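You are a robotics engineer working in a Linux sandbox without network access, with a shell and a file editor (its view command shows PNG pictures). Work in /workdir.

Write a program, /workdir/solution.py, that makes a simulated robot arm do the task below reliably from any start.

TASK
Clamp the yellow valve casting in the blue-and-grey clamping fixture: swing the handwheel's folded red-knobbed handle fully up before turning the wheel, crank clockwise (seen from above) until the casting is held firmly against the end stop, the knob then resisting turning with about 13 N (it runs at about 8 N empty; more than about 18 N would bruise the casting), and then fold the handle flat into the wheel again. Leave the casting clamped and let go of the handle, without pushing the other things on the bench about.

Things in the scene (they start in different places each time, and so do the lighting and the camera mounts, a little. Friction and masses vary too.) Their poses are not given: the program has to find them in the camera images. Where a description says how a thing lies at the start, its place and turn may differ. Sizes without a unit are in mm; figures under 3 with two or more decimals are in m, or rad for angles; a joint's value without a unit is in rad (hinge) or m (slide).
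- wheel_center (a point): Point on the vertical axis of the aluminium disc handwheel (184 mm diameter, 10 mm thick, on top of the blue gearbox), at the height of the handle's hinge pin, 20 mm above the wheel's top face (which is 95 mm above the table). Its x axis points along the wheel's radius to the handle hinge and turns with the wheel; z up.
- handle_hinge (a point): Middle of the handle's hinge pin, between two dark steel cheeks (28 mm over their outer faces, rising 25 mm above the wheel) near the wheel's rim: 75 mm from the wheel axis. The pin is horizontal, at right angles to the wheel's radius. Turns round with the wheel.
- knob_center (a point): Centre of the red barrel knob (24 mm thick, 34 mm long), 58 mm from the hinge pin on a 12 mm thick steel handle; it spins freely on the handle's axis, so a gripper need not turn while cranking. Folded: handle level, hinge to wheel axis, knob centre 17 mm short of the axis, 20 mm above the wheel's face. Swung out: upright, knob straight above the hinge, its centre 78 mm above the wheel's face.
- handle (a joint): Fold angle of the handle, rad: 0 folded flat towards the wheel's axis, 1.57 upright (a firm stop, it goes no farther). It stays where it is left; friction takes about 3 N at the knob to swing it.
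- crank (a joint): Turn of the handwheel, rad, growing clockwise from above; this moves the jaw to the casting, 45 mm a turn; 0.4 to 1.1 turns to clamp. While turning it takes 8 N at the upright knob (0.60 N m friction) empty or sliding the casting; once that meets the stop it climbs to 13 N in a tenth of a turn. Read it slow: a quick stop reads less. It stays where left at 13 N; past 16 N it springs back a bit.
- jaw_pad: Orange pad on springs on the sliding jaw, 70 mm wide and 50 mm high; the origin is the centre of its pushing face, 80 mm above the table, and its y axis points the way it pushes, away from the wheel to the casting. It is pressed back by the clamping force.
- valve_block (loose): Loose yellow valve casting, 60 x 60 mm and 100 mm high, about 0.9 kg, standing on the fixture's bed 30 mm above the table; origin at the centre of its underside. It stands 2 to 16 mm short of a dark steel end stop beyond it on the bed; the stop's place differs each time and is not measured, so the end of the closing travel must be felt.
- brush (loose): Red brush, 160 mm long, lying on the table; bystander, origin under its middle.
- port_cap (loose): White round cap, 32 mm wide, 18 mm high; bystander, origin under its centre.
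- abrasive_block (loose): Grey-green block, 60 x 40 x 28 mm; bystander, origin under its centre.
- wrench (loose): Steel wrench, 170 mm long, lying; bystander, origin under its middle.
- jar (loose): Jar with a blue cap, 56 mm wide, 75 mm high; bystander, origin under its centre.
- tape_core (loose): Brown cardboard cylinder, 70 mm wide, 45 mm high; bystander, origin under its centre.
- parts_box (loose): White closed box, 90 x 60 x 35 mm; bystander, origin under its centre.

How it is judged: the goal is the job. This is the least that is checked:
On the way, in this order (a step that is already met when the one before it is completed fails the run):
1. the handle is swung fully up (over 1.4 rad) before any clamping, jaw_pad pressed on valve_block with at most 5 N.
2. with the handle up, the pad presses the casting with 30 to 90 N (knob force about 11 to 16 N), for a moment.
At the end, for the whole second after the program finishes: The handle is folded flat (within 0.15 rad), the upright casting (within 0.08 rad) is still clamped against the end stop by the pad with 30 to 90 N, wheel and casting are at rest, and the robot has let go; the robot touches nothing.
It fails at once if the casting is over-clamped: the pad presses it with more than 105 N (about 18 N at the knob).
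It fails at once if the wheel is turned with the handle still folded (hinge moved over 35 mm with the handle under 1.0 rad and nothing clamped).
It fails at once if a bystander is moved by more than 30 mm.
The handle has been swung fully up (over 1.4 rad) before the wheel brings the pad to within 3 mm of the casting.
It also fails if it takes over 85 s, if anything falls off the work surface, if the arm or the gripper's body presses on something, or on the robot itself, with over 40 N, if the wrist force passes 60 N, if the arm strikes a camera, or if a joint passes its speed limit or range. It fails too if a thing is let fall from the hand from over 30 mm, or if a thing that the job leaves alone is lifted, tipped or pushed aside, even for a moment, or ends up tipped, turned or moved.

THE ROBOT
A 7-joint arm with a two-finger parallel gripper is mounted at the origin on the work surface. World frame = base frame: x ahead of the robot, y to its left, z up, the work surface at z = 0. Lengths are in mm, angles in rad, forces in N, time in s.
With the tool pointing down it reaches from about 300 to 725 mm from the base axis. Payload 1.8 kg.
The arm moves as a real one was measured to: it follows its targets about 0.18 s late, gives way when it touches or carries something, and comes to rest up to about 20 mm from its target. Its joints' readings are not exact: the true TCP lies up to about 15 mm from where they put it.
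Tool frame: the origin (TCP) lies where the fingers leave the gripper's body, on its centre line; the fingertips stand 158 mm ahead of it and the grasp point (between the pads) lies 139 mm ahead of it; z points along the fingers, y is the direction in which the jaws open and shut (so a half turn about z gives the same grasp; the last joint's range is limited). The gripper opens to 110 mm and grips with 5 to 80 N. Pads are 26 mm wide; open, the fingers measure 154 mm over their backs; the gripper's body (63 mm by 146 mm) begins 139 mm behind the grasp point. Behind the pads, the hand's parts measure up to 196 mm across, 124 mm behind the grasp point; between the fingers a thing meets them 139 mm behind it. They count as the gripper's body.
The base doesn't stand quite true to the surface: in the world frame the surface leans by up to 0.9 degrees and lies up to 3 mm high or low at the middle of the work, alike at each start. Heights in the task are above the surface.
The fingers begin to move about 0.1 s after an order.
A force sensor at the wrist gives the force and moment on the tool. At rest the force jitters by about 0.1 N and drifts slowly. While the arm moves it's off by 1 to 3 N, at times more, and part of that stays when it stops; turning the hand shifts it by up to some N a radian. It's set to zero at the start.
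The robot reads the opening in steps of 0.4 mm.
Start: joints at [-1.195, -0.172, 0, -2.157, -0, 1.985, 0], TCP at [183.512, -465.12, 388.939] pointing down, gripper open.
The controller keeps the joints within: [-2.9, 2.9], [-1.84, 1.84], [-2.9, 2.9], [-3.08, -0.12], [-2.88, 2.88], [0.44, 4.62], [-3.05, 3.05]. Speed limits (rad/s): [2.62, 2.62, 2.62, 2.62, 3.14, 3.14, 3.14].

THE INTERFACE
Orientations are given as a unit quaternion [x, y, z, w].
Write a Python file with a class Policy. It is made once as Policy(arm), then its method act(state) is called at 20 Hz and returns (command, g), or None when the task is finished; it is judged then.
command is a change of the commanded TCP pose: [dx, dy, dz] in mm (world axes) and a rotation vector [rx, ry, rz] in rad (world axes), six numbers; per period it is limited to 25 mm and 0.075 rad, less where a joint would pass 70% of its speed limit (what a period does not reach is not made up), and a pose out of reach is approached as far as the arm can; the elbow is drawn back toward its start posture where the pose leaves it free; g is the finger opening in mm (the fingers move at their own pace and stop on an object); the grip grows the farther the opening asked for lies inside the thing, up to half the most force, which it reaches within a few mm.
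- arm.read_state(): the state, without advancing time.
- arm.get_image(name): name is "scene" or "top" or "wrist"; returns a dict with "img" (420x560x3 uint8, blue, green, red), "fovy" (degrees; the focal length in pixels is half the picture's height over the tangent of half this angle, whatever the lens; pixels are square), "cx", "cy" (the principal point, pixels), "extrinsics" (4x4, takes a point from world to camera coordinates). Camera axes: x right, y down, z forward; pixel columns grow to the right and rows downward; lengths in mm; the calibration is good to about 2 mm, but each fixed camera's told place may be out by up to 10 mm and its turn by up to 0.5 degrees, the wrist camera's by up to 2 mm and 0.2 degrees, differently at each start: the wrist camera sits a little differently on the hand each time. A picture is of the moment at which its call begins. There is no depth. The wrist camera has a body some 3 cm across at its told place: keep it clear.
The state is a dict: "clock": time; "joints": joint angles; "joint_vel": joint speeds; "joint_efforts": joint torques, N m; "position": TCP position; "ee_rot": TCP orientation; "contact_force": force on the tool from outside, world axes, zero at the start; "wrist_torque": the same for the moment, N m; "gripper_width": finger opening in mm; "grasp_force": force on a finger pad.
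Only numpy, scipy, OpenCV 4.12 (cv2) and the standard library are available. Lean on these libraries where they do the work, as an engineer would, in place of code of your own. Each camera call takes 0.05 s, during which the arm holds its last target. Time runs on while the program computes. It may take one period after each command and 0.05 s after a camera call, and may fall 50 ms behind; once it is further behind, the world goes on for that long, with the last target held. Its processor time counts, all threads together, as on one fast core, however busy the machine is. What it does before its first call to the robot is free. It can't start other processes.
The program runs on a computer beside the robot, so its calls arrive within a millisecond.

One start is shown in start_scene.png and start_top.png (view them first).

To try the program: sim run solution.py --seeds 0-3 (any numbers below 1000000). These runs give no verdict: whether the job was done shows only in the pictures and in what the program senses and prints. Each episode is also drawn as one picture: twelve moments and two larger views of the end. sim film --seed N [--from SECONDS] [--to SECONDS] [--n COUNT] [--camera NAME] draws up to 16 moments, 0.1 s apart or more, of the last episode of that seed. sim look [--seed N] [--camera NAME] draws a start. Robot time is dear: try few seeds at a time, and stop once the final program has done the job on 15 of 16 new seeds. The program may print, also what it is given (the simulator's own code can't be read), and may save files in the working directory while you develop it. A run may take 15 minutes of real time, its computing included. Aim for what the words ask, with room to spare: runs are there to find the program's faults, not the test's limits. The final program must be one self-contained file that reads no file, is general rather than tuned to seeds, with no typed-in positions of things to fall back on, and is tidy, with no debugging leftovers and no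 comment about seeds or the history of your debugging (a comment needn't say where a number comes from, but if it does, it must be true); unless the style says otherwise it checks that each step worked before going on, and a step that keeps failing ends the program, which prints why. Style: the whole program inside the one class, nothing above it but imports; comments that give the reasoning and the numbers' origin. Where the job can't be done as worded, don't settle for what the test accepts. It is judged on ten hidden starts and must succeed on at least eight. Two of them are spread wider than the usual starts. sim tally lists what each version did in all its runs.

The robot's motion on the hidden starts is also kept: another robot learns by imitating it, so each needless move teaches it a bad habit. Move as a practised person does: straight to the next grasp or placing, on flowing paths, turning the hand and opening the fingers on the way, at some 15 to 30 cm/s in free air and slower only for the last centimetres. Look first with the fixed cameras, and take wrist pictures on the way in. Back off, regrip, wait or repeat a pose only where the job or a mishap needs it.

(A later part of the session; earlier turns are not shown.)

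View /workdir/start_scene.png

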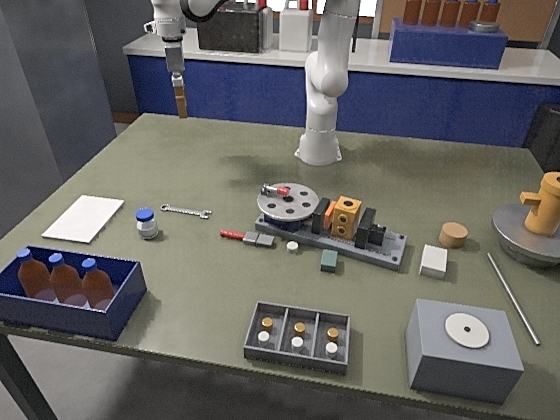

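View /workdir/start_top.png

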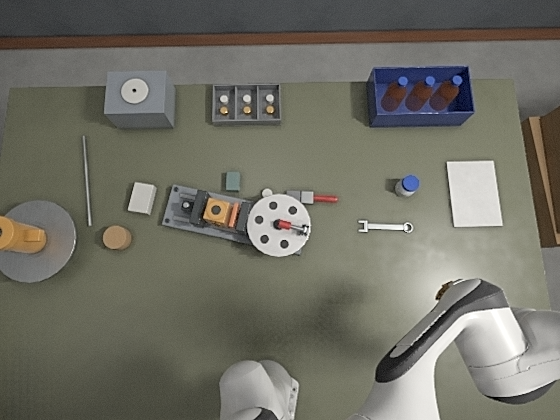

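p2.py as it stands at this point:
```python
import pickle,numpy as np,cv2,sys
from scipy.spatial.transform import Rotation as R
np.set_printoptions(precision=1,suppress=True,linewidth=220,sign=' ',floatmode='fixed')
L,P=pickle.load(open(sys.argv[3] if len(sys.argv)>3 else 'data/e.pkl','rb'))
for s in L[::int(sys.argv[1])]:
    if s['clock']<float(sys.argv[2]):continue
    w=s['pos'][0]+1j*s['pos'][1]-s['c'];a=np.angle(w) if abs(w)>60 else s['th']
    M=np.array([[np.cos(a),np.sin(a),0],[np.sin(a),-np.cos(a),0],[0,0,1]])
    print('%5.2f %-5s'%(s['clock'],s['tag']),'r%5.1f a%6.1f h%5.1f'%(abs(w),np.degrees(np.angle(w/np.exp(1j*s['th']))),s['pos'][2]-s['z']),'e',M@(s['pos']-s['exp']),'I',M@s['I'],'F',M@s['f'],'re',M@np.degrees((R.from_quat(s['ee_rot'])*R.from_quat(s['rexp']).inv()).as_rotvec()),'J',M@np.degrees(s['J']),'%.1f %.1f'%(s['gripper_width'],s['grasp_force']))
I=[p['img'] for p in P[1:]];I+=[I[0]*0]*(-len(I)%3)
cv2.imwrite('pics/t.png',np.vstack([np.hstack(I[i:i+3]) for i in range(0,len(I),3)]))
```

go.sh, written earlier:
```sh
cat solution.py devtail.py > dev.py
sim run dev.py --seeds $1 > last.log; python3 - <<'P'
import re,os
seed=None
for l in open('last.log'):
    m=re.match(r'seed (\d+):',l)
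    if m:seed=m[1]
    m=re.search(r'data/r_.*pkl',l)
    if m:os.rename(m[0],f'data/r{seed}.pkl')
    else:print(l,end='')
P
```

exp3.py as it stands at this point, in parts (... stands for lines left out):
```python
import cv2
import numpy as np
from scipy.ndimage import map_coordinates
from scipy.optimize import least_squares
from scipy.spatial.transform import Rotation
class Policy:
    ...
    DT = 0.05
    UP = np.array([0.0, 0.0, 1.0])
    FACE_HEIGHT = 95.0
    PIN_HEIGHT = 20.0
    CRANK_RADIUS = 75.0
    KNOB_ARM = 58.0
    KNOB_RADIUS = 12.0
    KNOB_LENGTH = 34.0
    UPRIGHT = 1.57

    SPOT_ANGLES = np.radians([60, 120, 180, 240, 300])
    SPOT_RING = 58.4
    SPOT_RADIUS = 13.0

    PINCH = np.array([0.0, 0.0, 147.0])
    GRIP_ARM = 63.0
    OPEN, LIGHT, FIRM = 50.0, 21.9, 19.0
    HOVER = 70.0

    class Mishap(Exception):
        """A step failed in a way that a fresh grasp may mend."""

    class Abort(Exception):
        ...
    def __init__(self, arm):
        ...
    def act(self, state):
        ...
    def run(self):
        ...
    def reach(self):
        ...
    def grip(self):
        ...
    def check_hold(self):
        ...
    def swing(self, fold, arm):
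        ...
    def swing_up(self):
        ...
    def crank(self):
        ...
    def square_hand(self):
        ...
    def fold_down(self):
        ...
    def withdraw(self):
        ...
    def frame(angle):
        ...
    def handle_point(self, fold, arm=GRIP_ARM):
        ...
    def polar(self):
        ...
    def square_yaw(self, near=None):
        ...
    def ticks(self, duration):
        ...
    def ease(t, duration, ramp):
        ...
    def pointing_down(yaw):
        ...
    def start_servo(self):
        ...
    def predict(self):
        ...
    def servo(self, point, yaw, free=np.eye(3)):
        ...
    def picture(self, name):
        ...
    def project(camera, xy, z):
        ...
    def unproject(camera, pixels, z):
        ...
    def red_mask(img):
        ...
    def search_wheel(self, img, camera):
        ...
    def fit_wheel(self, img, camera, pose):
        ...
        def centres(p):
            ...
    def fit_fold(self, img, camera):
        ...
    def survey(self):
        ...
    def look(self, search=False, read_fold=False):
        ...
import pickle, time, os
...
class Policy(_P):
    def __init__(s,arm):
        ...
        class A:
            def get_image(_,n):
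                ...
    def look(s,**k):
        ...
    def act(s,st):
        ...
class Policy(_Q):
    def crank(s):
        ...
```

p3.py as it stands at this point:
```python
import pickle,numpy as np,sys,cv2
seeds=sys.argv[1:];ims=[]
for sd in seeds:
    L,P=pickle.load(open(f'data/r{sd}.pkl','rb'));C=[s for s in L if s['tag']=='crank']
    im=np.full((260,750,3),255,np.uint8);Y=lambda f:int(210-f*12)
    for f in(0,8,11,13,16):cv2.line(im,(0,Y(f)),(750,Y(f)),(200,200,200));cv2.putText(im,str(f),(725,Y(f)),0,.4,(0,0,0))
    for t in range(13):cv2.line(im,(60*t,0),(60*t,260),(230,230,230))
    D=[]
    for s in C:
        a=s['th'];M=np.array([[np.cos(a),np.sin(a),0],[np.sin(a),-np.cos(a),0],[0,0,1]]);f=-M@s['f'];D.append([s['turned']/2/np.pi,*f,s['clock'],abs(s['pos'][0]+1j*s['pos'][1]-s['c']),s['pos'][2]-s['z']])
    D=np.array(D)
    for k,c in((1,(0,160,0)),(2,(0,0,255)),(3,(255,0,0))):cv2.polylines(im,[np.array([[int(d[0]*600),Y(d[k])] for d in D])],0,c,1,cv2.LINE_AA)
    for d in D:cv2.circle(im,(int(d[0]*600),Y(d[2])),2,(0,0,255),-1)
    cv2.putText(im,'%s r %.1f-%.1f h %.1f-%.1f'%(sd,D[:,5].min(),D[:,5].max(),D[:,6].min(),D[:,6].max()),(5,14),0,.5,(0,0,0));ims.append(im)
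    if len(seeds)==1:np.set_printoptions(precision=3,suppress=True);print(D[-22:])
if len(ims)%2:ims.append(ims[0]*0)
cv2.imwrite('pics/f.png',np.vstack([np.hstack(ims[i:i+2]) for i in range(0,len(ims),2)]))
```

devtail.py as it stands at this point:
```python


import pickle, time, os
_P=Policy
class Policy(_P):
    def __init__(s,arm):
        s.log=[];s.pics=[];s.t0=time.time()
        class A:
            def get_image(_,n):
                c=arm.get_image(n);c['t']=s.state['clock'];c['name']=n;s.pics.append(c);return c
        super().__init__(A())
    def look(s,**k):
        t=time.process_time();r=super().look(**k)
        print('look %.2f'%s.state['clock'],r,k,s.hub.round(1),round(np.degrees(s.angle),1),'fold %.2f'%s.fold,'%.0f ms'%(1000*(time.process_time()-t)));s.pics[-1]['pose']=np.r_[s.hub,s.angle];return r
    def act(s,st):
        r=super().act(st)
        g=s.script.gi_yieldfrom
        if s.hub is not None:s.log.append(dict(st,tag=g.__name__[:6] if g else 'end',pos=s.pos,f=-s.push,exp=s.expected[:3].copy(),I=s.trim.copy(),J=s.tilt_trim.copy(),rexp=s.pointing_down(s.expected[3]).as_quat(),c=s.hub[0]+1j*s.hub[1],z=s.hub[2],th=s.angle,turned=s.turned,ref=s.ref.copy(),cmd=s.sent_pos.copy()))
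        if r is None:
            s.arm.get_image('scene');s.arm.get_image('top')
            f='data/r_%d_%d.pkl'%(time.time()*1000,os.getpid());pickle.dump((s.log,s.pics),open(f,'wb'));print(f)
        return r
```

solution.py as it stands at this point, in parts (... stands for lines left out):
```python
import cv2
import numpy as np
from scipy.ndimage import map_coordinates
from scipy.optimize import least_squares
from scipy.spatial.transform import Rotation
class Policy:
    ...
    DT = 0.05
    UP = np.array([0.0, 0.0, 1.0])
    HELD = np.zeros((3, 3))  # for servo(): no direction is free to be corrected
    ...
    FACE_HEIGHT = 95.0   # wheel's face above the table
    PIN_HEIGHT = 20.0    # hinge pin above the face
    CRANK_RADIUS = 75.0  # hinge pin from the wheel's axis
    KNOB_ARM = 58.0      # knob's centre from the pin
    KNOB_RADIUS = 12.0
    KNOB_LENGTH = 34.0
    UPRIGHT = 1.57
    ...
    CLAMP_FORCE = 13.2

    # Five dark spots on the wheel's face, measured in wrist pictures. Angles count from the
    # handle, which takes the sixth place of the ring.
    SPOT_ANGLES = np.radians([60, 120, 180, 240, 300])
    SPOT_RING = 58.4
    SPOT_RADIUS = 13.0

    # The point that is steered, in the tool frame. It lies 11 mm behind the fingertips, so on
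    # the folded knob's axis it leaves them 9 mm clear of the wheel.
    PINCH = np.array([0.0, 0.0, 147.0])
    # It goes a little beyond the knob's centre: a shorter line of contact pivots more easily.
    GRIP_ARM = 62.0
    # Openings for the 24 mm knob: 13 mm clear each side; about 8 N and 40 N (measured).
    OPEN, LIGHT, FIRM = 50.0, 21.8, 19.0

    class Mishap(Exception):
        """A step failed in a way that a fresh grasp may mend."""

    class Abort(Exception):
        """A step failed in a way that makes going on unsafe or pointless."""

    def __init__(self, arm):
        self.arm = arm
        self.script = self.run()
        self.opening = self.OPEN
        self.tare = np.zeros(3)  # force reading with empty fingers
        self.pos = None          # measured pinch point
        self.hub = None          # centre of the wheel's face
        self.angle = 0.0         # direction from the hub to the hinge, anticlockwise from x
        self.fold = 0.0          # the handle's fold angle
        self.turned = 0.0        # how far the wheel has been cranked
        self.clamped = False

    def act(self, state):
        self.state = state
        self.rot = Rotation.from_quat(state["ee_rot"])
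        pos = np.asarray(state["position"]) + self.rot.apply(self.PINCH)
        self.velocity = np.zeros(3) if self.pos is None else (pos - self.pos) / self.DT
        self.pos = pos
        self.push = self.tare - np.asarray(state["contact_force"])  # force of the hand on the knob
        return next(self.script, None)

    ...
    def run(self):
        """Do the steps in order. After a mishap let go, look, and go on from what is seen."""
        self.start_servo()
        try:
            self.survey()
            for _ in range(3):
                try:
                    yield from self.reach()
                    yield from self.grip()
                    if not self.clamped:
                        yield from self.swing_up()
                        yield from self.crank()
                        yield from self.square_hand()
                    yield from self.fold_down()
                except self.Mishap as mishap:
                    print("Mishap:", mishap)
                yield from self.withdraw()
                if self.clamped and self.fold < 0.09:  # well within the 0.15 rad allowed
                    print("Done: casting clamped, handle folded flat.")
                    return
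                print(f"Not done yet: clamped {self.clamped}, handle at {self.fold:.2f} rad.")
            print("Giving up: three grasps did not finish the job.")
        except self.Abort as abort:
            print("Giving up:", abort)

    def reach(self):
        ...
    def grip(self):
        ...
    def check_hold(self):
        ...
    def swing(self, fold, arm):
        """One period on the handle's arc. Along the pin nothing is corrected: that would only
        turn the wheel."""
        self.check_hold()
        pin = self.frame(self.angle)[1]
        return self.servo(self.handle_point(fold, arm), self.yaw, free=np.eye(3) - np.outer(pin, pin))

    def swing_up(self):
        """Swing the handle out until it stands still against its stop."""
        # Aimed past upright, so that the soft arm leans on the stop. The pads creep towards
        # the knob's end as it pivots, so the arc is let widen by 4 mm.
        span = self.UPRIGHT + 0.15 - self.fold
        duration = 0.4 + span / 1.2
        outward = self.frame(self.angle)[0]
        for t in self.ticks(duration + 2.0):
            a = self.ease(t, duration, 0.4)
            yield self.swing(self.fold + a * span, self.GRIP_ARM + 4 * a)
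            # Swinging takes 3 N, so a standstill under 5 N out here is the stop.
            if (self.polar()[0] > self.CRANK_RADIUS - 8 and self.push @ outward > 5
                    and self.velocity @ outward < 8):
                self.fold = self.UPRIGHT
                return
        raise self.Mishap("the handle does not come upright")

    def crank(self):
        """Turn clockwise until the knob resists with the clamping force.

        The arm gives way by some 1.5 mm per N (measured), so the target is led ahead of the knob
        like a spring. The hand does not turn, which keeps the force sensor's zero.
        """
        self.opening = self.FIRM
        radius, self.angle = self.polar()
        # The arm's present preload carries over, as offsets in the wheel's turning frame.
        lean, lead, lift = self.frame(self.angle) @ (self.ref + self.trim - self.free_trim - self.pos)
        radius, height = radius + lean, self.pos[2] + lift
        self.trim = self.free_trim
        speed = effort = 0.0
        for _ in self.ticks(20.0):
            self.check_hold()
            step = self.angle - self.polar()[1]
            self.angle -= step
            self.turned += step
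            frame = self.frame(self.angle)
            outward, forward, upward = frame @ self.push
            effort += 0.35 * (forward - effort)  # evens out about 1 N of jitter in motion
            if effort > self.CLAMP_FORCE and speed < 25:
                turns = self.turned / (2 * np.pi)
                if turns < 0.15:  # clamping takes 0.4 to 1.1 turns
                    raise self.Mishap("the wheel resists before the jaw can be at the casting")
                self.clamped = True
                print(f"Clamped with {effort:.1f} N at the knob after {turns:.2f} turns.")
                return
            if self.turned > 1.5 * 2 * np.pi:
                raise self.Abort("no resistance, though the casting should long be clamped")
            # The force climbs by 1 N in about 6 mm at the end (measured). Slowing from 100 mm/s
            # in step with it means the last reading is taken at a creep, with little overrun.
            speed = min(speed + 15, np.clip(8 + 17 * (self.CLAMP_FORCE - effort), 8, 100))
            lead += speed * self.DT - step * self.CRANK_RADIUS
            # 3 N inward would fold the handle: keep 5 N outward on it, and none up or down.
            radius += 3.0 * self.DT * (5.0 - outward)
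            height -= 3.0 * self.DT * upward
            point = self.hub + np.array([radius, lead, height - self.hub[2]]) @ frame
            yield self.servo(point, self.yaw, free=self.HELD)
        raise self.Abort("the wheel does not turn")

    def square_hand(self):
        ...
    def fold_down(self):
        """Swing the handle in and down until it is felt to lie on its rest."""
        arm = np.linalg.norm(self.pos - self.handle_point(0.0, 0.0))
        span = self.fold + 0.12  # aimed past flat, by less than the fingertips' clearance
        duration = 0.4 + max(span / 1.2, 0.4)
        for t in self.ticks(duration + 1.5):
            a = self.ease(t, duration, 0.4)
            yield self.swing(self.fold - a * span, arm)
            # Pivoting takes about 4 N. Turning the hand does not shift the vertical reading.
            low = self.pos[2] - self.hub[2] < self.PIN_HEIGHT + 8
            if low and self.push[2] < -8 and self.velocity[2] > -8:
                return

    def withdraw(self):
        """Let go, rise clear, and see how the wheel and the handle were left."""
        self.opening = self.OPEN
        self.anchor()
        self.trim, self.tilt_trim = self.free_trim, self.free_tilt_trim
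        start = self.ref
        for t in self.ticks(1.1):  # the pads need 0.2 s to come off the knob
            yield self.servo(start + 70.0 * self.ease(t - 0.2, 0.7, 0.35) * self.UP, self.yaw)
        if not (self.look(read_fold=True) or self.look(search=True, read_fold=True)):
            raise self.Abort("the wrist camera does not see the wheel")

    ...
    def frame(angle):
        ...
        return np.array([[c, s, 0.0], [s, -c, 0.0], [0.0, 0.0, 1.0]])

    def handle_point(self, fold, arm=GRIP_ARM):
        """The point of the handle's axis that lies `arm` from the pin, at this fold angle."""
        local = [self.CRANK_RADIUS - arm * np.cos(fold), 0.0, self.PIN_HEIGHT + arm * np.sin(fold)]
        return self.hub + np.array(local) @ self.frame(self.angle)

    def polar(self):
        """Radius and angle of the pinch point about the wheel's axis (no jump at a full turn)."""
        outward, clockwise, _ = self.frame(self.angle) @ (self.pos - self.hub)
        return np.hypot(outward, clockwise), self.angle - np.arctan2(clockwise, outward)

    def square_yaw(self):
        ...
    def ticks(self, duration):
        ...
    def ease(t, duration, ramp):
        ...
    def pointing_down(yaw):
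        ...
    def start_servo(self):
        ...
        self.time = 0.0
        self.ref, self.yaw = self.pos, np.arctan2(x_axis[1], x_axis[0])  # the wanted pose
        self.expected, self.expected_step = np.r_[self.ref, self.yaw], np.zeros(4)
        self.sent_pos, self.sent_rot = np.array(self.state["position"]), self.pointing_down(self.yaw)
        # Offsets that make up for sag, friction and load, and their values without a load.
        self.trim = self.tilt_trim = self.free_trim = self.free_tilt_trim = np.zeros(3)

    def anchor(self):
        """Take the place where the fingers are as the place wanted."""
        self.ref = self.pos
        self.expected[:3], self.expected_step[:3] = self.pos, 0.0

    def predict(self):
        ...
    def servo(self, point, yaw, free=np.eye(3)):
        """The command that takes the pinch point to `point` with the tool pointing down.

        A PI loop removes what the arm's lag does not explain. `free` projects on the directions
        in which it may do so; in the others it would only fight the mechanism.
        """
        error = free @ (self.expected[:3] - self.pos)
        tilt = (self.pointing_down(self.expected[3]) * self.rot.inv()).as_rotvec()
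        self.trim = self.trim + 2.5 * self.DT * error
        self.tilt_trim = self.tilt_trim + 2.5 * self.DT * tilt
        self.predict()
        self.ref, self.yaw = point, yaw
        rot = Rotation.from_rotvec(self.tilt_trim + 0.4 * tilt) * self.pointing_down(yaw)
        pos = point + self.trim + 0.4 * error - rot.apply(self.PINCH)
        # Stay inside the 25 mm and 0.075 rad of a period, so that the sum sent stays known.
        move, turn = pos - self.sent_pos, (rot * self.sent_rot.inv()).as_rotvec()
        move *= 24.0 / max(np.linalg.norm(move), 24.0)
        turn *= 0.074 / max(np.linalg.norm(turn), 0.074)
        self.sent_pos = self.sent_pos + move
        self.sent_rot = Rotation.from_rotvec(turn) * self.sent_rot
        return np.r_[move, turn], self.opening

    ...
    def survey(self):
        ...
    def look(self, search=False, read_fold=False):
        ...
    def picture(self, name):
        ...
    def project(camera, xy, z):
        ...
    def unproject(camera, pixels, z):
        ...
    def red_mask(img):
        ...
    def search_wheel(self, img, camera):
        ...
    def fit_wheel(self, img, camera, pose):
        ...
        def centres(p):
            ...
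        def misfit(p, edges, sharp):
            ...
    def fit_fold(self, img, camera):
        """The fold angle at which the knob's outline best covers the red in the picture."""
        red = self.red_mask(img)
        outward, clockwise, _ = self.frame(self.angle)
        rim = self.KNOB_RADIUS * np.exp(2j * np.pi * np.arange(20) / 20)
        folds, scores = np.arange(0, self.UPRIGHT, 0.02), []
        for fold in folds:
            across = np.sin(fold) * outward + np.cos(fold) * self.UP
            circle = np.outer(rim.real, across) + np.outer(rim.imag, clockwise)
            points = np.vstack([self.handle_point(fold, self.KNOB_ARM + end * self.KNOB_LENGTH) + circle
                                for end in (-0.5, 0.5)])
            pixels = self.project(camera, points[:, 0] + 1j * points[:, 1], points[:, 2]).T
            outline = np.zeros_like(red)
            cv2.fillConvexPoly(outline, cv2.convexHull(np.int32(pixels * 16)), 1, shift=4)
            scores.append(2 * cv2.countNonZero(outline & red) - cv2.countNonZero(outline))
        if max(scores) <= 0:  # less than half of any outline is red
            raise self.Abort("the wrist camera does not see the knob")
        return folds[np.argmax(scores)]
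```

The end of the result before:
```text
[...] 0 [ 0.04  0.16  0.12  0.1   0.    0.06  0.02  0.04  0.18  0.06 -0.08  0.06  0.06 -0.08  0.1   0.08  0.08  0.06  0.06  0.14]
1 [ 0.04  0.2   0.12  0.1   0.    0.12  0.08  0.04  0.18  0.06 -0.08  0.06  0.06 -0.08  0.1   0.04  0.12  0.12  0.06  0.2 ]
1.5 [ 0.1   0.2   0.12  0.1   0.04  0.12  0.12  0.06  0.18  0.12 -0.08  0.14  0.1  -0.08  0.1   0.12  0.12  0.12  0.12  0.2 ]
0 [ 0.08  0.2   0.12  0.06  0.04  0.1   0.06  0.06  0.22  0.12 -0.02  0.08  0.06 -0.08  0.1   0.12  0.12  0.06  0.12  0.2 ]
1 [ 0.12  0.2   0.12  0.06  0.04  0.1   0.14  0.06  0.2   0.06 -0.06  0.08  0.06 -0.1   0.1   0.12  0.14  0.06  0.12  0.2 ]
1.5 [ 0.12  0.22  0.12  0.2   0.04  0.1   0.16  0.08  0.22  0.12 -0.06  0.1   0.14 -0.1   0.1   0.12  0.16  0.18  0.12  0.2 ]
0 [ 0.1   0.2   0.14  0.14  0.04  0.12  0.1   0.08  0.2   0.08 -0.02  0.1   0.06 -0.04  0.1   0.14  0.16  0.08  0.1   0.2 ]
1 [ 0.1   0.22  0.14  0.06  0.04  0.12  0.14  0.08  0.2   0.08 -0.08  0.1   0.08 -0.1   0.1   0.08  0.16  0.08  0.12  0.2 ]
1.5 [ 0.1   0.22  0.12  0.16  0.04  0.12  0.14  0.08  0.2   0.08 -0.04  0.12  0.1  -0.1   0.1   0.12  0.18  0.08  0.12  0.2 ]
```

```bash
cd /workdir; python3 - <<'E'
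s=open('solution.py').read()
def rep(a,b):
    global s
    assert s.count(a)==1,(s.count(a),a);s=s.replace(a,b)
rep('''    # The point that is steered, in the tool frame. It lies 11 mm behind the fingertips, so on
    # the folded knob's axis it leaves them 9 mm clear of the wheel.
    PINCH = np.array([0.0, 0.0, 147.0])''','''    # The point that is steered, in the tool frame. It lies 12 mm behind the fingertips, so on
    # the folded knob's axis it leaves them 8 mm clear of the wheel.
    PINCH = np.array([0.0, 0.0, 146.0])''')
rep("GRIP_ARM = 62.0","GRIP_ARM = 63.0")
rep('''        self.pos = None          # measured pinch point
''','''        self.pinch = self.PINCH  # the steered point in the tool frame
        self.pos = None          # where the joints put that point
''')
rep("self.rot.apply(self.PINCH)\n        self.vel","self.rot.apply(self.pinch)\n        self.vel")
rep("rot.apply(self.PINCH)\n        # Stay","rot.apply(self.pinch)\n        # Stay")
rep('''            for _ in range(3):
                try:''','''            for _ in range(3):
                laid_down = False
                try:''')
rep('''                    yield from self.fold_down()
''','''                    yield from self.fold_down()
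                    laid_down = True
''')
rep('''                if self.clamped and self.fold < 0.09:  # well within the 0.15 rad allowed
''','''                # Flatness is felt. The picture only confirms it roughly: the camera looks almost
                # along the knob's last travel, and reads up to 0.2 rad on a flat handle.
                if laid_down and self.fold < 0.3:
''')
rep('''        span = self.UPRIGHT + 0.15 - self.fold
        duration = 0.4 + span / 1.2
        outward = self.frame(self.angle)[0]
''','''        span = self.UPRIGHT + 0.2 - self.fold
        duration = 0.4 + span / 1.2
        outward = self.frame(self.angle)[0]
        self.trim = self.trim + self.BREAKAWAY * self.rising(self.fold)
''')
rep('''            if (self.polar()[0] > self.CRANK_RADIUS - 8 and self.push @ outward > 5
                    and self.velocity @ outward < 8):
                self.fold = self.UPRIGHT
''','''            beyond = self.polar()[0] - self.CRANK_RADIUS
            if beyond > -8 and self.push @ outward > 5 and self.velocity @ outward < 8:
                self.fold = self.UPRIGHT
                # The knob ends some mm off the pads' middle; from here on steer its axis.
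                self.steer(self.pinch - self.rot.inv().apply(beyond * outward))
''')
rep('''    OPEN, LIGHT, FIRM = 50.0, 21.8, 19.0
''','''    OPEN, LIGHT, FIRM = 50.0, 21.8, 19.0
    # The arm gives way by some 1.5 mm per N (measured). This head start of the target, worth
    # 4 N, gets the handle or the wheel moving without a pause.
    BREAKAWAY = 6.0
''')
rep('''        The arm gives way by some 1.5 mm per N (measured), so the target is led ahead of the knob
        like a spring. The hand does not turn, which keeps the force sensor's zero.
''','''        The target runs ahead of the knob and the soft arm pulls it along like a spring. The hand
        does not turn, which keeps the force sensor's zero.
''')
rep("radius, height = radius + lean, self.pos[2] + lift","radius, lead, height = radius + lean, lead + self.BREAKAWAY, self.pos[2] + lift")
rep('''        span = self.fold + 0.12  # aimed past flat, by less than the fingertips' clearance
        duration = 0.4 + max(span / 1.2, 0.4)
''','''        span = self.fold + 0.12  # aimed past flat by about the fingertips' clearance
        duration = 0.4 + max(span / 1.2, 0.4)
        self.trim = self.trim - self.BREAKAWAY * self.rising(self.fold)
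''')
rep('''self.push[2] < -8 and self.velocity[2] > -8:
                return
''','''self.push[2] < -9 and self.velocity[2] > -8:
                return
        raise self.Mishap("the handle was not felt to come to rest")
''')
rep('''        self.opening = self.OPEN
        self.anchor()
''','''        self.opening = self.OPEN
        self.steer(self.PINCH)
        self.anchor()
''')
rep('''    def polar(self):''','''    def rising(self, fold):
        """The direction in which the knob moves as the handle opens."""
        return np.array([np.sin(fold), 0.0, np.cos(fold)]) @ self.frame(self.angle)

    def polar(self):''')
rep('''    def anchor(self):''','''    def steer(self, pinch):
        """Steer another point of the tool from now on, without moving the arm."""
        shift = self.rot.apply(pinch - self.pinch)
        self.pinch, self.pos, self.ref = pinch, self.pos + shift, self.ref + shift
        self.expected[:3] += shift

    def anchor(self):''')
rep('''        outward, clockwise, _ = self.frame(self.angle)
        rim =''','''        clockwise = self.frame(self.angle)[1]
        rim =''')
rep('''            across = np.sin(fold) * outward + np.cos(fold) * self.UP
            circle = np.outer(rim.real, across)''','''            circle = np.outer(rim.real, self.rising(fold))''')
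open('solution.py','w').write(s)
E
sed -i 's/ref=s.ref.copy(),/ref=s.ref.copy(),pinch=s.pinch,/' devtail.py
cat > summ.py <<'E'
import pickle,numpy as np,sys,itertools
for sd in sys.argv[1:]:
    L,P=pickle.load(open(f'data/r{sd}.pkl','rb'));G=[(k,list(g)) for k,g in itertools.groupby(L,lambda s:s['tag'])];o=[]
    H=lambda s:s['pos'][2]-s['z']
    for k,g in G:
        x='%s %.1fs'%(k,g[-1]['clock']-g[0]['clock']+.05)
        if k=='reach':x+=' hmin %.1f'%min(map(H,g))
        if k=='swing_':x+=' h %.1f gmin %.1f F %.0f'%(H(g[-1]),min(s['grasp_force'] for s in g),max(np.linalg.norm(s['f']) for s in g))
        if k=='crank':x+=' off %.1f'%g[0]['pinch'][0];th=g[-1]['th']
        if k=='fold_d':x+=' h %.1f gmin %.1f F %.0f'%(H(g[-1]),min(s['grasp_force'] for s in g),max(np.linalg.norm(s['f']) for s in g))
        if k in('reach','swing_','crank','square','fold_d'):o.append(x)
    print(sd,' | '.join(o),'| back %.1f deg'%np.degrees(L[-1]['th']-th),'q7 %.1f'%max(abs(s['joints'][6]) for s in L))
E
bash go.sh 5-8 | grep -v drawn; python3 summ.py 5 6 7 8; python3 p3.py 5 6 7 8
```

View /workdir/pics/f.png

```text
seed 5: ran (15.9 s)
  peaks (forces smoothed over 0.04 s; joint_speed as a share of its limit): {'wrist_N': 14.49, 'joint_speed': 0.4}
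  printed:
    look 2.05 True {'search': True} [ 509.2 -131.7   94.9] -21.7 fold 0.00 38 ms
    look 2.55 True {'search': False} [ 509.7 -129.9   95.4] -21.8 fold 0.00 17 ms
    Clamped with 13.3 N at the knob after 0.84 turns.
    look 14.45 True {'read_fold': True} [ 509.4 -129.9   95.9] -324.1 fold 0.14 31 ms
    Done: casting clamped, handle folded flat.
seed 6: ran (16.35 s)
  peaks (forces smoothed over 0.04 s; joint_speed as a share of its limit): {'wrist_N': 14.11, 'joint_speed': 0.41}
  printed:
    look 1.65 True {'search': True} [ 437.6 -204.6   96. ] -87.5 fold 0.00 45 ms
    look 2.15 True {'search': False} [ 438.7 -203.4   96.9] -87.4 fold 0.00 16 ms
    Clamped with 13.3 N at the knob after 0.73 turns.
    look 14.90 True {'read_fold': True} [ 439.9 -205.2   97.2] -351.6 fold 0.00 35 ms
    Done: casting clamped, handle folded flat.
seed 7: ran (16.9 s)
  peaks (forces smoothed over 0.04 s; joint_speed as a share of its limit): {'wrist_N': 14.86, 'joint_speed': 0.19}
  printed:
    look 2.40 True {'search': True} [582.1 -76.5  97.1] -19.8 fold 0.00 36 ms
    look 2.90 True {'search': False} [582.2 -75.1  97.7] -19.8 fold 0.00 23 ms
    Clamped with 13.2 N at the knob after 0.98 turns.
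    look 15.45 True {'read_fold': True} [581.9 -75.8  98.4] -370.3 fold 0.12 32 ms
    Done: casting clamped, handle folded flat.
seed 8: ran (16.3 s)
  peaks (forces smoothed over 0.04 s; joint_speed as a share of its limit): {'wrist_N': 14.28, 'joint_speed': 0.4}
  printed:
    look 2.45 True {'search': True} [522.9  -0.7  96.7] -21.2 fold 0.00 38 ms
    look 2.95 True {'search': False} [5.227e+02 3.000e-01 9.710e+01] -21.3 fold 0.00 23 ms
    Clamped with 13.4 N at the knob after 0.83 turns.
    look 14.85 True {'read_fold': True} [521.7  -1.8  98.1] -321.4 fold 0.10 36 ms
    Done: casting clamped, handle folded flat.
4 run
5 reach 3.1s hmin 22.2 | swing_ 1.9s h 88.2 gmin 4.1 F 11 | crank 4.9s off -0.4 | square 1.2s | fold_d 1.9s h 19.7 gmin 7.9 F 12 | back 1.1 deg q7 0.8
6 reach 2.7s hmin 22.5 | swing_ 2.0s h 89.8 gmin 3.9 F 8 | crank 4.7s off -5.9 | square 1.6s | fold_d 2.6s h 10.9 gmin 3.1 F 11 | back 0.2 deg q7 2.6
7 reach 3.4s hmin 23.4 | swing_ 1.9s h 90.0 gmin 4.1 F 11 | crank 6.0s off -2.1 | square 0.7s | fold_d 2.0s h 21.1 gmin 6.4 F 10 | back 2.5 deg q7 0.3
8 reach 3.4s hmin 22.8 | swing_ 1.9s h 89.3 gmin 4.1 F 9 | crank 5.0s off -2.3 | square 1.2s | fold_d 1.9s h 20.1 gmin 7.1 F 14 | back 1.5 deg q7 0.6
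```

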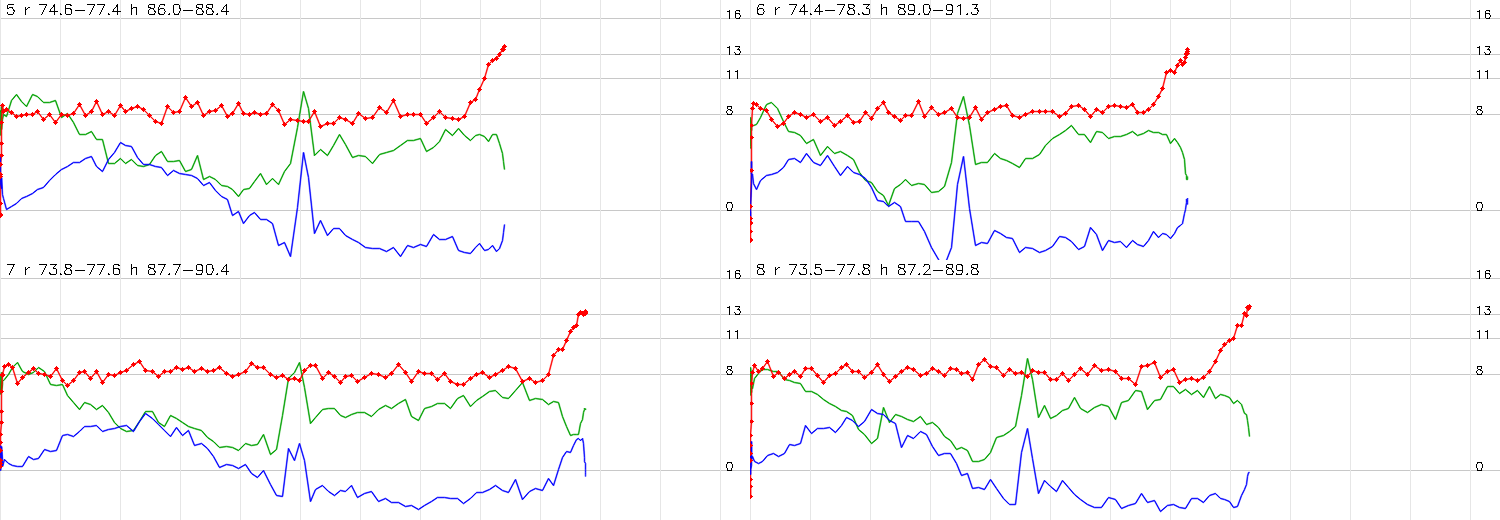

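```bash
cd /workdir; python3 p2.py 2 0 data/r6.pkl | grep -E "fold_d" | cut -c1-170; python3 - <<'E'
s=open('solution.py').read()
def rep(a,b):
    global s
    assert s.count(a)==1,(s.count(a),a);s=s.replace(a,b)
rep('''        self.check_hold()
        pin = self''','''        self.check_hold()
        # The pad force changes with how much of the knob is between the pads. 8 N lets it
        # pivot, yet carries the handle's 3 N of friction with room to spare.
        self.opening += 0.02 * (self.state["grasp_force"] - 8.0)
        self.opening = np.clip(self.opening, self.FIRM + 1.0, self.LIGHT + 0.6)
        pin = self''')
open('solution.py','w').write(s)
E
bash go.sh 6,9,10,11 | grep -v -E "drawn|look"; python3 summ.py 6 9 10 11;python3 p2.py 2 0 data/r6.pkl | grep -E "fold_d|swing" | cut -c1-170
```

```text
11.25 fold_d r 75.4 a  -0.7 h 91.0 e [ 0.9  0.9 -0.3] I [-4.5  6.5 -0.7] F [-0.4  1.2  3.0] re [-0.3 -0.1  2.4] J [-1.0  1.7 -1.2] 21.9 6.0
11.35 fold_d r 75.1 a  -0.8 h 91.0 e [ 0.9  1.0 -0.2] I [-4.7  6.5 -0.6] F [ 0.9  0.7  3.3] re [-0.2 -0.1  2.0] J [-1.0  1.8 -1.6] 21.9 6.1
11.45 fold_d r 74.8 a  -0.8 h 91.0 e [ 2.0  1.0 -0.0] I [-4.9  6.5 -0.6] F [ 2.1  0.6  2.5] re [-0.1  0.3  1.2] J [-0.9  1.7 -1.9] 21.9 6.1
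11.55 fold_d r 73.9 a  -0.8 h 91.0 e [ 4.1  1.0  0.2] I [-5.4  6.5 -0.6] F [ 2.8  0.6  2.7] re [-0.1  0.6  0.4] J [-0.9  1.6 -2.1] 21.9 6.2
11.65 fold_d r 70.7 a  -0.9 h 90.8 e [ 5.9  1.0  0.8] I [-6.2  6.5 -0.6] F [ 3.2  1.1  2.7] re [-0.1  0.6 -0.3] J [-0.9  1.4 -2.1] 21.9 6.1
11.75 fold_d r 65.0 a  -0.9 h 90.1 e [ 7.2  0.9  1.6] I [-7.0  6.6 -0.8] F [ 3.5  1.0  3.2] re [-0.0  0.5 -0.9] J [-0.9  1.3 -2.0] 21.9 6.2
11.85 fold_d r 57.3 a  -1.0 h 88.3 e [ 7.3  1.0  2.2] I [-8.0  6.4 -1.0] F [ 3.3  1.3  3.2] re [ 0.0  0.3 -1.4] J [-0.9  1.2 -1.6] 21.9 6.2
11.95 fold_d r 48.7 a  -1.0 h 85.2 e [ 6.7  0.9  2.5] I [-8.7  6.4 -1.2] F [ 1.9  2.1  2.5] re [ 0.1  0.2 -1.9] J [-0.9  1.1 -1.2] 21.9 6.2
12.05 fold_d r 40.3 a  -1.1 h 80.8 e [ 5.9  0.8  2.6] I [-9.3  6.4 -1.3] F [ 1.5  1.8  2.3] re [ 0.1  0.2 -1.7] J [-0.9  1.0 -0.8] 21.9 6.3
12.15 fold_d r 32.4 a  -1.1 h 75.3 e [ 5.1  0.6  2.4] I [-9.7  6.4 -1.2] F [ 2.0  1.8  2.2] re [ 0.1  0.2 -1.3] J [-0.9  1.0 -0.4] 21.9 6.2
12.25 fold_d r 25.7 a  -1.1 h 69.1 e [ 4.5  0.5  2.3] I [-10.1   6.4  -1.0] F [ 2.3  3.2  1.6] re [ 0.1  0.3 -0.9] J [-1.0  0.9 -0.2] 21.9 5.9
12.35 fold_d r 20.0 a  -1.0 h 62.4 e [ 4.2  0.3  2.4] I [-10.5   6.4  -0.8] F [ 2.9  3.5  2.2] re [ 0.1  0.3 -0.7] J [-1.0  0.8  0.0] 21.9 5.6
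12.45 fold_d r 15.4 a  -0.8 h 55.5 e [ 4.0  0.2  2.8] I [-11.0   6.4  -0.5] F [ 2.8  2.6  1.3] re [ 0.1  0.4 -0.6] J [-1.0  0.7  0.2] 21.9 5.3
12.55 fold_d r 11.8 a  -0.3 h 48.4 e [ 3.8  0.1  3.6] I [-11.5   6.4  -0.4] F [ 3.3  2.9  1.5] re [ 0.1  0.4 -0.5] J [-1.0  0.6  0.3] 21.9 5.1
12.65 fold_d r  9.1 a   0.8 h 41.8 e [ 3.6 -0.1  5.2] I [-12.1   6.4  -0.5] F [ 3.6  3.5  1.5] re [-0.1  0.6 -0.4] J [-1.0  0.5  0.4] 21.9 4.9
12.75 fold_d r  7.3 a   2.5 h 35.9 e [ 3.2 -0.3  7.3] I [-12.7   6.4  -1.2] F [ 3.5  3.6  1.5] re [-0.2  0.8 -0.3] J [-1.0  0.3  0.5] 21.9 4.7
12.85 fold_d r  6.0 a   4.6 h 30.1 e [ 2.5 -0.5  8.8] I [-13.3   6.4  -2.5] F [ 3.7  3.3  1.4] re [-0.4  1.0 -0.3] J [-0.9  0.1  0.5] 21.9 4.5
12.95 fold_d r  5.2 a   6.3 h 24.4 e [ 1.6 -0.6  8.6] I [-13.8   6.4  -4.0] F [ 4.7  3.9  2.1] re [-0.4  0.9 -0.2] J [-0.8 -0.2  0.6] 21.9 4.3
13.05 fold_d r  4.6 a   7.0 h 19.2 e [ 0.7 -0.6  7.0] I [-14.1   6.4  -5.4] F [ 3.5  3.8  5.7] re [-0.3  0.6 -0.2] J [-0.7 -0.3  0.6] 21.9 4.2
13.15 fold_d r  3.4 a   9.3 h 16.8 e [-0.8 -0.6  6.2] I [-14.0   6.4  -6.7] F [ 3.7  3.0  5.6] re [-0.2  0.4 -0.1] J [-0.6 -0.5  0.7] 21.9 3.8
13.25 fold_d r  3.1 a  10.7 h 16.2 e [-1.3 -0.6  6.0] I [-13.7   6.4  -8.2] F [ 3.4  3.4  6.0] re [-0.2  0.3 -0.1] J [-0.6 -0.5  0.7] 21.9 3.7
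13.35 fold_d r  3.1 a  10.7 h 16.2 e [-1.4 -0.6  5.7] I [-13.4   6.4  -9.7] F [ 3.2  3.3  6.6] re [-0.2  0.3 -0.1] J [-0.5 -0.6  0.7] 21.9 3.7
13.45 fold_d r  3.0 a  11.3 h 15.7 e [-1.6 -0.6  4.8] I [-13.0   6.4 -11.0] F [ 2.9  3.5  6.0] re [-0.2  0.3 -0.1] J [-0.5 -0.7  0.8] 21.9 3.7
13.55 fold_d r  2.6 a  13.9 h 14.4 e [-2.0 -0.6  3.2] I [-12.5   6.4 -12.0] F [ 2.6  3.4  5.9] re [-0.1  0.2 -0.1] J [-0.4 -0.7  0.8] 21.9 3.5
13.65 fold_d r  1.9 a  20.1 h 12.5 e [-2.7 -0.7  1.1] I [-11.9   6.4 -12.4] F [ 2.3  3.8  5.3] re [-0.1 -0.0 -0.1] J [-0.4 -0.7  0.8] 21.9 3.2
13.75 fold_d r  1.5 a  24.3 h 10.9 e [-3.1 -0.6 -0.7] I [-11.1   6.4 -12.3] F [  1.6   2.7  10.7] re [-0.0 -0.1 -0.0] J [-0.4 -0.7  0.8] 21.9 6.4
seed 6: ran (15.7 s)
  peaks (forces smoothed over 0.04 s; joint_speed as a share of its limit): {'wrist_N': 14.11, 'joint_speed': 0.41}
  printed:
    Clamped with 13.3 N at the knob after 0.73 turns.
    Done: casting clamped, handle folded flat.
seed 9: ran (17.1 s)
  peaks (forces smoothed over 0.04 s; joint_speed as a share of its limit): {'wrist_N': 15.1, 'joint_speed': 0.26}
  printed:
    Clamped with 13.3 N at the knob after 1.05 turns.
    Done: casting clamped, handle folded flat.
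seed 10: ran (15.75 s)
  peaks (forces smoothed over 0.04 s; joint_speed as a share of its limit): {'wrist_N': 14.51, 'joint_speed': 0.41}
  printed:
    Clamped with 13.3 N at the knob after 0.72 turns.
    Done: casting clamped, handle folded flat.
seed 11: ran (16.75 s)
  peaks (forces smoothed over 0.04 s; joint_speed as a share of its limit): {'wrist_N': 14.98, 'joint_speed': 0.28}
  printed:
    Clamped with 13.3 N at the knob after 0.93 turns.
    Done: casting clamped, handle folded flat.
4 run
6 reach 2.7s hmin 22.5 | swing_ 2.0s h 89.5 gmin 3.9 F 9 | crank 4.7s off -5.6 | square 1.6s | fold_d 2.0s h 19.1 gmin 6.1 F 11 | back 0.1 deg q7 2.6
9 reach 3.2s hmin 23.2 | swing_ 1.9s h 90.4 gmin 4.1 F 10 | crank 6.3s off -1.7 | square 0.7s | fold_d 2.0s h 22.2 gmin 6.5 F 10 | back 1.7 deg q7 0.3
10 reach 2.9s hmin 23.2 | swing_ 1.9s h 87.6 gmin 3.8 F 10 | crank 4.6s off -1.4 | square 1.6s | fold_d 1.9s h 18.4 gmin 7.4 F 13 | back 0.4 deg q7 2.1
11 reach 3.4s hmin 21.4 | swing_ 1.9s h 87.9 gmin 4.0 F 12 | crank 5.6s off -0.3 | square 0.8s | fold_d 2.3s h 18.1 gmin 7.3 F 10 | back 2.2 deg q7 0.9
 3.05 swing_ r 11.5 a  -1.1 h 20.6 e [-0.5  0.2  1.2] I [ 3.4 -1.9  4.9] F [-0.2  0.7  2.0] re [-0.1 -0.1 -0.1] J [ 0.7  1.2 -0.9] 22.3 6.2
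 3.15 swing_ r 11.5 a  -0.9 h 20.7 e [-0.5  0.2  0.5] I [ 3.5 -1.9  4.6] F [-0.3  0.8  0.9] re [-0.0 -0.1 -0.1] J [ 0.7  1.2 -0.8] 21.9 7.8
 3.25 swing_ r 11.5 a  -0.8 h 20.8 e [-0.5  0.2 -0.9] I [ 3.6 -1.9  4.5] F [-0.3  0.8 -0.4] re [-0.0 -0.1 -0.1] J [ 0.7  1.2 -0.8] 21.9 8.8
 3.35 swing_ r 11.5 a  -0.6 h 20.9 e [-0.6  0.1 -3.7] I [ 3.8 -1.9  4.9] F [-0.3  0.8 -1.6] re [ 0.0 -0.1 -0.1] J [ 0.7  1.3 -0.8] 21.9 8.9
 3.45 swing_ r 11.6 a   0.1 h 21.3 e [-0.9 -0.0 -7.9] I [ 3.9 -1.9  6.0] F [-1.1  1.5 -3.0] re [ 0.1 -0.1 -0.1] J [ 0.7  1.3 -0.8] 21.9 8.6
 3.55 swing_ r 11.8 a  -0.4 h 23.2 e [ -1.9   0.1 -12.2] I [ 4.2 -1.9  8.1] F [-0.7  0.8 -4.7] re [ 0.1 -0.1 -0.1] J [ 0.7  1.3 -0.7] 21.9 8.1
 3.65 swing_ r 12.3 a  -0.8 h 28.7 e [ -3.3   0.2 -13.7] I [ 4.7 -1.9 10.6] F [-1.3  1.3 -5.3] re [-0.0 -0.1 -0.2] J [ 0.7  1.3 -0.7] 21.9 7.9
 3.75 swing_ r 14.2 a  -1.3 h 37.7 e [ -4.2   0.3 -12.1] I [ 5.3 -1.9 12.8] F [-1.1  1.5 -4.9] re [-0.1 -0.1 -0.4] J [ 0.7  1.4 -0.6] 21.9 8.2
 3.85 swing_ r 18.1 a  -1.7 h 48.3 e [-4.1  0.5 -8.6] I [ 5.9 -1.9 14.3] F [-1.9  1.7 -5.1] re [-0.2 -0.0 -0.7] J [ 0.7  1.4 -0.5] 21.9 9.1
 3.95 swing_ r 23.6 a  -1.9 h 58.1 e [-3.3  0.8 -5.2] I [ 6.2 -1.9 15.0] F [-1.6  0.5 -5.1] re [-0.1  0.1 -1.0] J [ 0.8  1.4 -0.2] 21.9 9.4
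 4.05 swing_ r 29.5 a  -2.1 h 65.7 e [-2.7  1.1 -3.4] I [ 6.2 -1.9 15.2] F [-1.3  1.5 -4.0] re [ 0.1  0.2 -0.9] J [ 0.7  1.3  0.0] 21.9 8.2
 4.15 swing_ r 35.2 a  -2.2 h 71.5 e [-3.1  1.3 -2.8] I [ 6.2 -1.9 15.3] F [-1.3  0.4 -5.0] re [ 0.2  0.2 -0.8] J [ 0.7  1.2  0.2] 21.9 7.0
 4.25 swing_ r 41.4 a  -2.3 h 76.7 e [-3.5  1.6 -1.8] I [ 6.2 -1.9 15.3] F [-1.1 -0.3 -5.6] re [ 0.3  0.3 -0.6] J [ 0.6  1.2  0.4] 21.9 6.3
 4.35 swing_ r 48.2 a  -2.3 h 81.3 e [-3.9  1.9 -0.6] I [ 6.3 -1.9 15.1] F [-1.5 -0.4 -5.7] re [ 0.5  0.5 -0.4] J [ 0.5  1.1  0.5] 21.9 6.0
 4.45 swing_ r 54.7 a  -2.2 h 84.6 e [-4.9  2.1  0.1] I [ 6.5 -1.9 14.8] F [-2.0 -0.4 -5.9] re [ 0.5  0.4 -0.3] J [ 0.4  1.0  0.6] 21.9 6.3
 4.55 swing_ r 60.6 a  -2.0 h 86.8 e [-6.6  2.4  0.6] I [ 7.0 -2.2 14.4] F [-2.4  0.8 -4.6] re [ 0.4  0.2 -0.2] J [ 0.3  0.9  0.6] 21.9 6.9
 4.65 swing_ r 66.8 a  -1.9 h 88.3 e [-7.8  2.5  1.4] I [ 8.0 -2.2 14.0] F [-2.7  1.2 -3.2] re [ 0.2 -0.0 -0.2] J [ 0.2  0.9  0.7] 21.9 7.6
 4.75 swing_ r 73.5 a  -1.8 h 89.3 e [-7.4  2.6  2.3] I [ 9.1 -2.2 13.5] F [-2.8  1.3 -2.2] re [ 0.1 -0.2 -0.1] J [ 0.2  0.9  0.7] 21.9 7.9
 4.85 swing_ r 79.7 a  -1.7 h 89.6 e [-5.9  2.6  3.0] I [10.2 -2.2 12.8] F [-3.2  1.4 -1.8] re [ 0.0 -0.2 -0.1] J [ 0.2  1.0  0.7] 21.9 8.1
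11.25 fold_d r 75.5 a  -0.8 h 90.7 e [ 1.0  1.0 -0.3] I [-4.5  6.5 -0.6] F [-0.5  1.3  2.9] re [-0.3 -0.1  2.4] J [-1.0  1.7 -1.2] 21.9 6.1
11.35 fold_d r 75.3 a  -0.8 h 90.7 e [ 1.0  1.1 -0.2] I [-4.8  6.5 -0.6] F [ 0.9  0.7  3.3] re [-0.2 -0.1  1.9] J [-1.0  1.7 -1.6] 21.9 6.3
11.45 fold_d r 75.0 a  -0.9 h 90.7 e [ 2.1  1.1 -0.0] I [-5.0  6.5 -0.5] F [ 2.1  0.6  2.4] re [-0.1  0.3  1.2] J [-0.9  1.7 -1.9] 21.9 6.8
11.55 fold_d r 74.2 a  -0.9 h 90.7 e [ 4.3  1.0  0.2] I [-5.6  6.5 -0.5] F [ 3.0  0.6  2.6] re [-0.1  0.6  0.4] J [-0.9  1.5 -2.1] 21.9 7.4
11.65 fold_d r 71.1 a  -0.9 h 90.5 e [ 6.3  1.0  0.8] I [-6.4  6.5 -0.6] F [ 3.4  1.1  2.6] re [-0.1  0.7 -0.3] J [-0.9  1.4 -2.1] 21.9 7.8
11.75 fold_d r 65.5 a  -1.0 h 89.8 e [ 7.6  1.0  1.6] I [-7.3  6.6 -0.8] F [ 3.7  0.9  3.1] re [-0.1  0.5 -0.9] J [-0.9  1.2 -1.9] 21.9 8.1
11.85 fold_d r 57.8 a  -1.0 h 88.1 e [ 7.7  1.0  2.3] I [-8.4  6.4 -1.0] F [ 3.6  1.2  3.2] re [-0.0  0.4 -1.4] J [-0.9  1.1 -1.6] 21.9 8.3
11.95 fold_d r 49.2 a  -1.1 h 85.0 e [ 7.0  0.9  2.7] I [-9.2  6.4 -1.2] F [ 2.2  2.1  2.5] re [ 0.0  0.3 -1.8] J [-0.9  1.0 -1.2] 21.9 8.4
12.05 fold_d r 40.7 a  -1.1 h 80.7 e [ 6.2  0.8  2.7] I [-9.8  6.4 -1.4] F [ 1.8  1.8  2.3] re [ 0.1  0.3 -1.7] J [-0.9  1.0 -0.8] 21.9 8.5
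12.15 fold_d r 32.8 a  -1.1 h 75.2 e [ 5.3  0.6  2.5] I [-10.3   6.4  -1.3] F [ 2.4  1.7  2.2] re [ 0.1  0.3 -1.2] J [-0.9  0.9 -0.4] 21.9 8.3
12.25 fold_d r 26.1 a  -1.1 h 69.0 e [ 4.7  0.5  2.4] I [-10.8   6.4  -1.2] F [ 2.5  3.1  1.7] re [ 0.1  0.3 -0.9] J [-0.9  0.8 -0.2] 21.9 7.9
12.35 fold_d r 20.5 a  -1.0 h 62.4 e [ 4.4  0.4  2.6] I [-11.2   6.4  -1.0] F [ 3.2  3.4  2.3] re [ 0.1  0.4 -0.7] J [-0.9  0.7 -0.0] 21.9 7.5
12.45 fold_d r 15.9 a  -0.8 h 55.5 e [ 4.2  0.2  3.0] I [-11.7   6.4  -0.8] F [ 3.1  2.5  1.4] re [ 0.1  0.4 -0.6] J [-1.0  0.6  0.1] 21.9 7.3
12.55 fold_d r 12.3 a  -0.4 h 48.4 e [ 4.0  0.1  3.8] I [-12.3   6.4  -0.7] F [ 3.6  2.8  1.6] re [ 0.0  0.5 -0.5] J [-1.0  0.5  0.3] 21.9 7.3
12.65 fold_d r  9.8 a   0.7 h 41.9 e [ 3.9 -0.1  5.4] I [-13.0   6.4  -0.9] F [ 4.1  3.4  1.7] re [-0.1  0.6 -0.4] J [-1.0  0.4  0.4] 21.9 7.3
12.75 fold_d r  8.1 a   2.3 h 36.1 e [ 3.6 -0.3  7.6] I [-13.7   6.4  -1.6] F [ 3.9  3.4  1.6] re [-0.3  0.9 -0.3] J [-0.9  0.2  0.4] 21.5 7.5
12.85 fold_d r  6.9 a   3.9 h 30.5 e [ 3.1 -0.5  9.1] I [-14.5   6.4  -3.0] F [ 4.4  3.2  1.8] re [-0.4  1.0 -0.3] J [-0.8 -0.1  0.5] 21.5 7.6
12.95 fold_d r  6.3 a   5.0 h 24.9 e [ 2.4 -0.5  9.0] I [-15.1   6.4  -4.6] F [ 5.4  3.6  2.5] re [-0.4  1.0 -0.2] J [-0.7 -0.3  0.6] 21.5 7.7
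13.05 fold_d r  5.9 a   5.0 h 19.9 e [ 1.7 -0.5  7.6] I [-15.6   6.4  -6.1] F [ 4.0  3.1  9.3] re [-0.4  0.8 -0.2] J [-0.6 -0.5  0.6] 21.5 7.7
```

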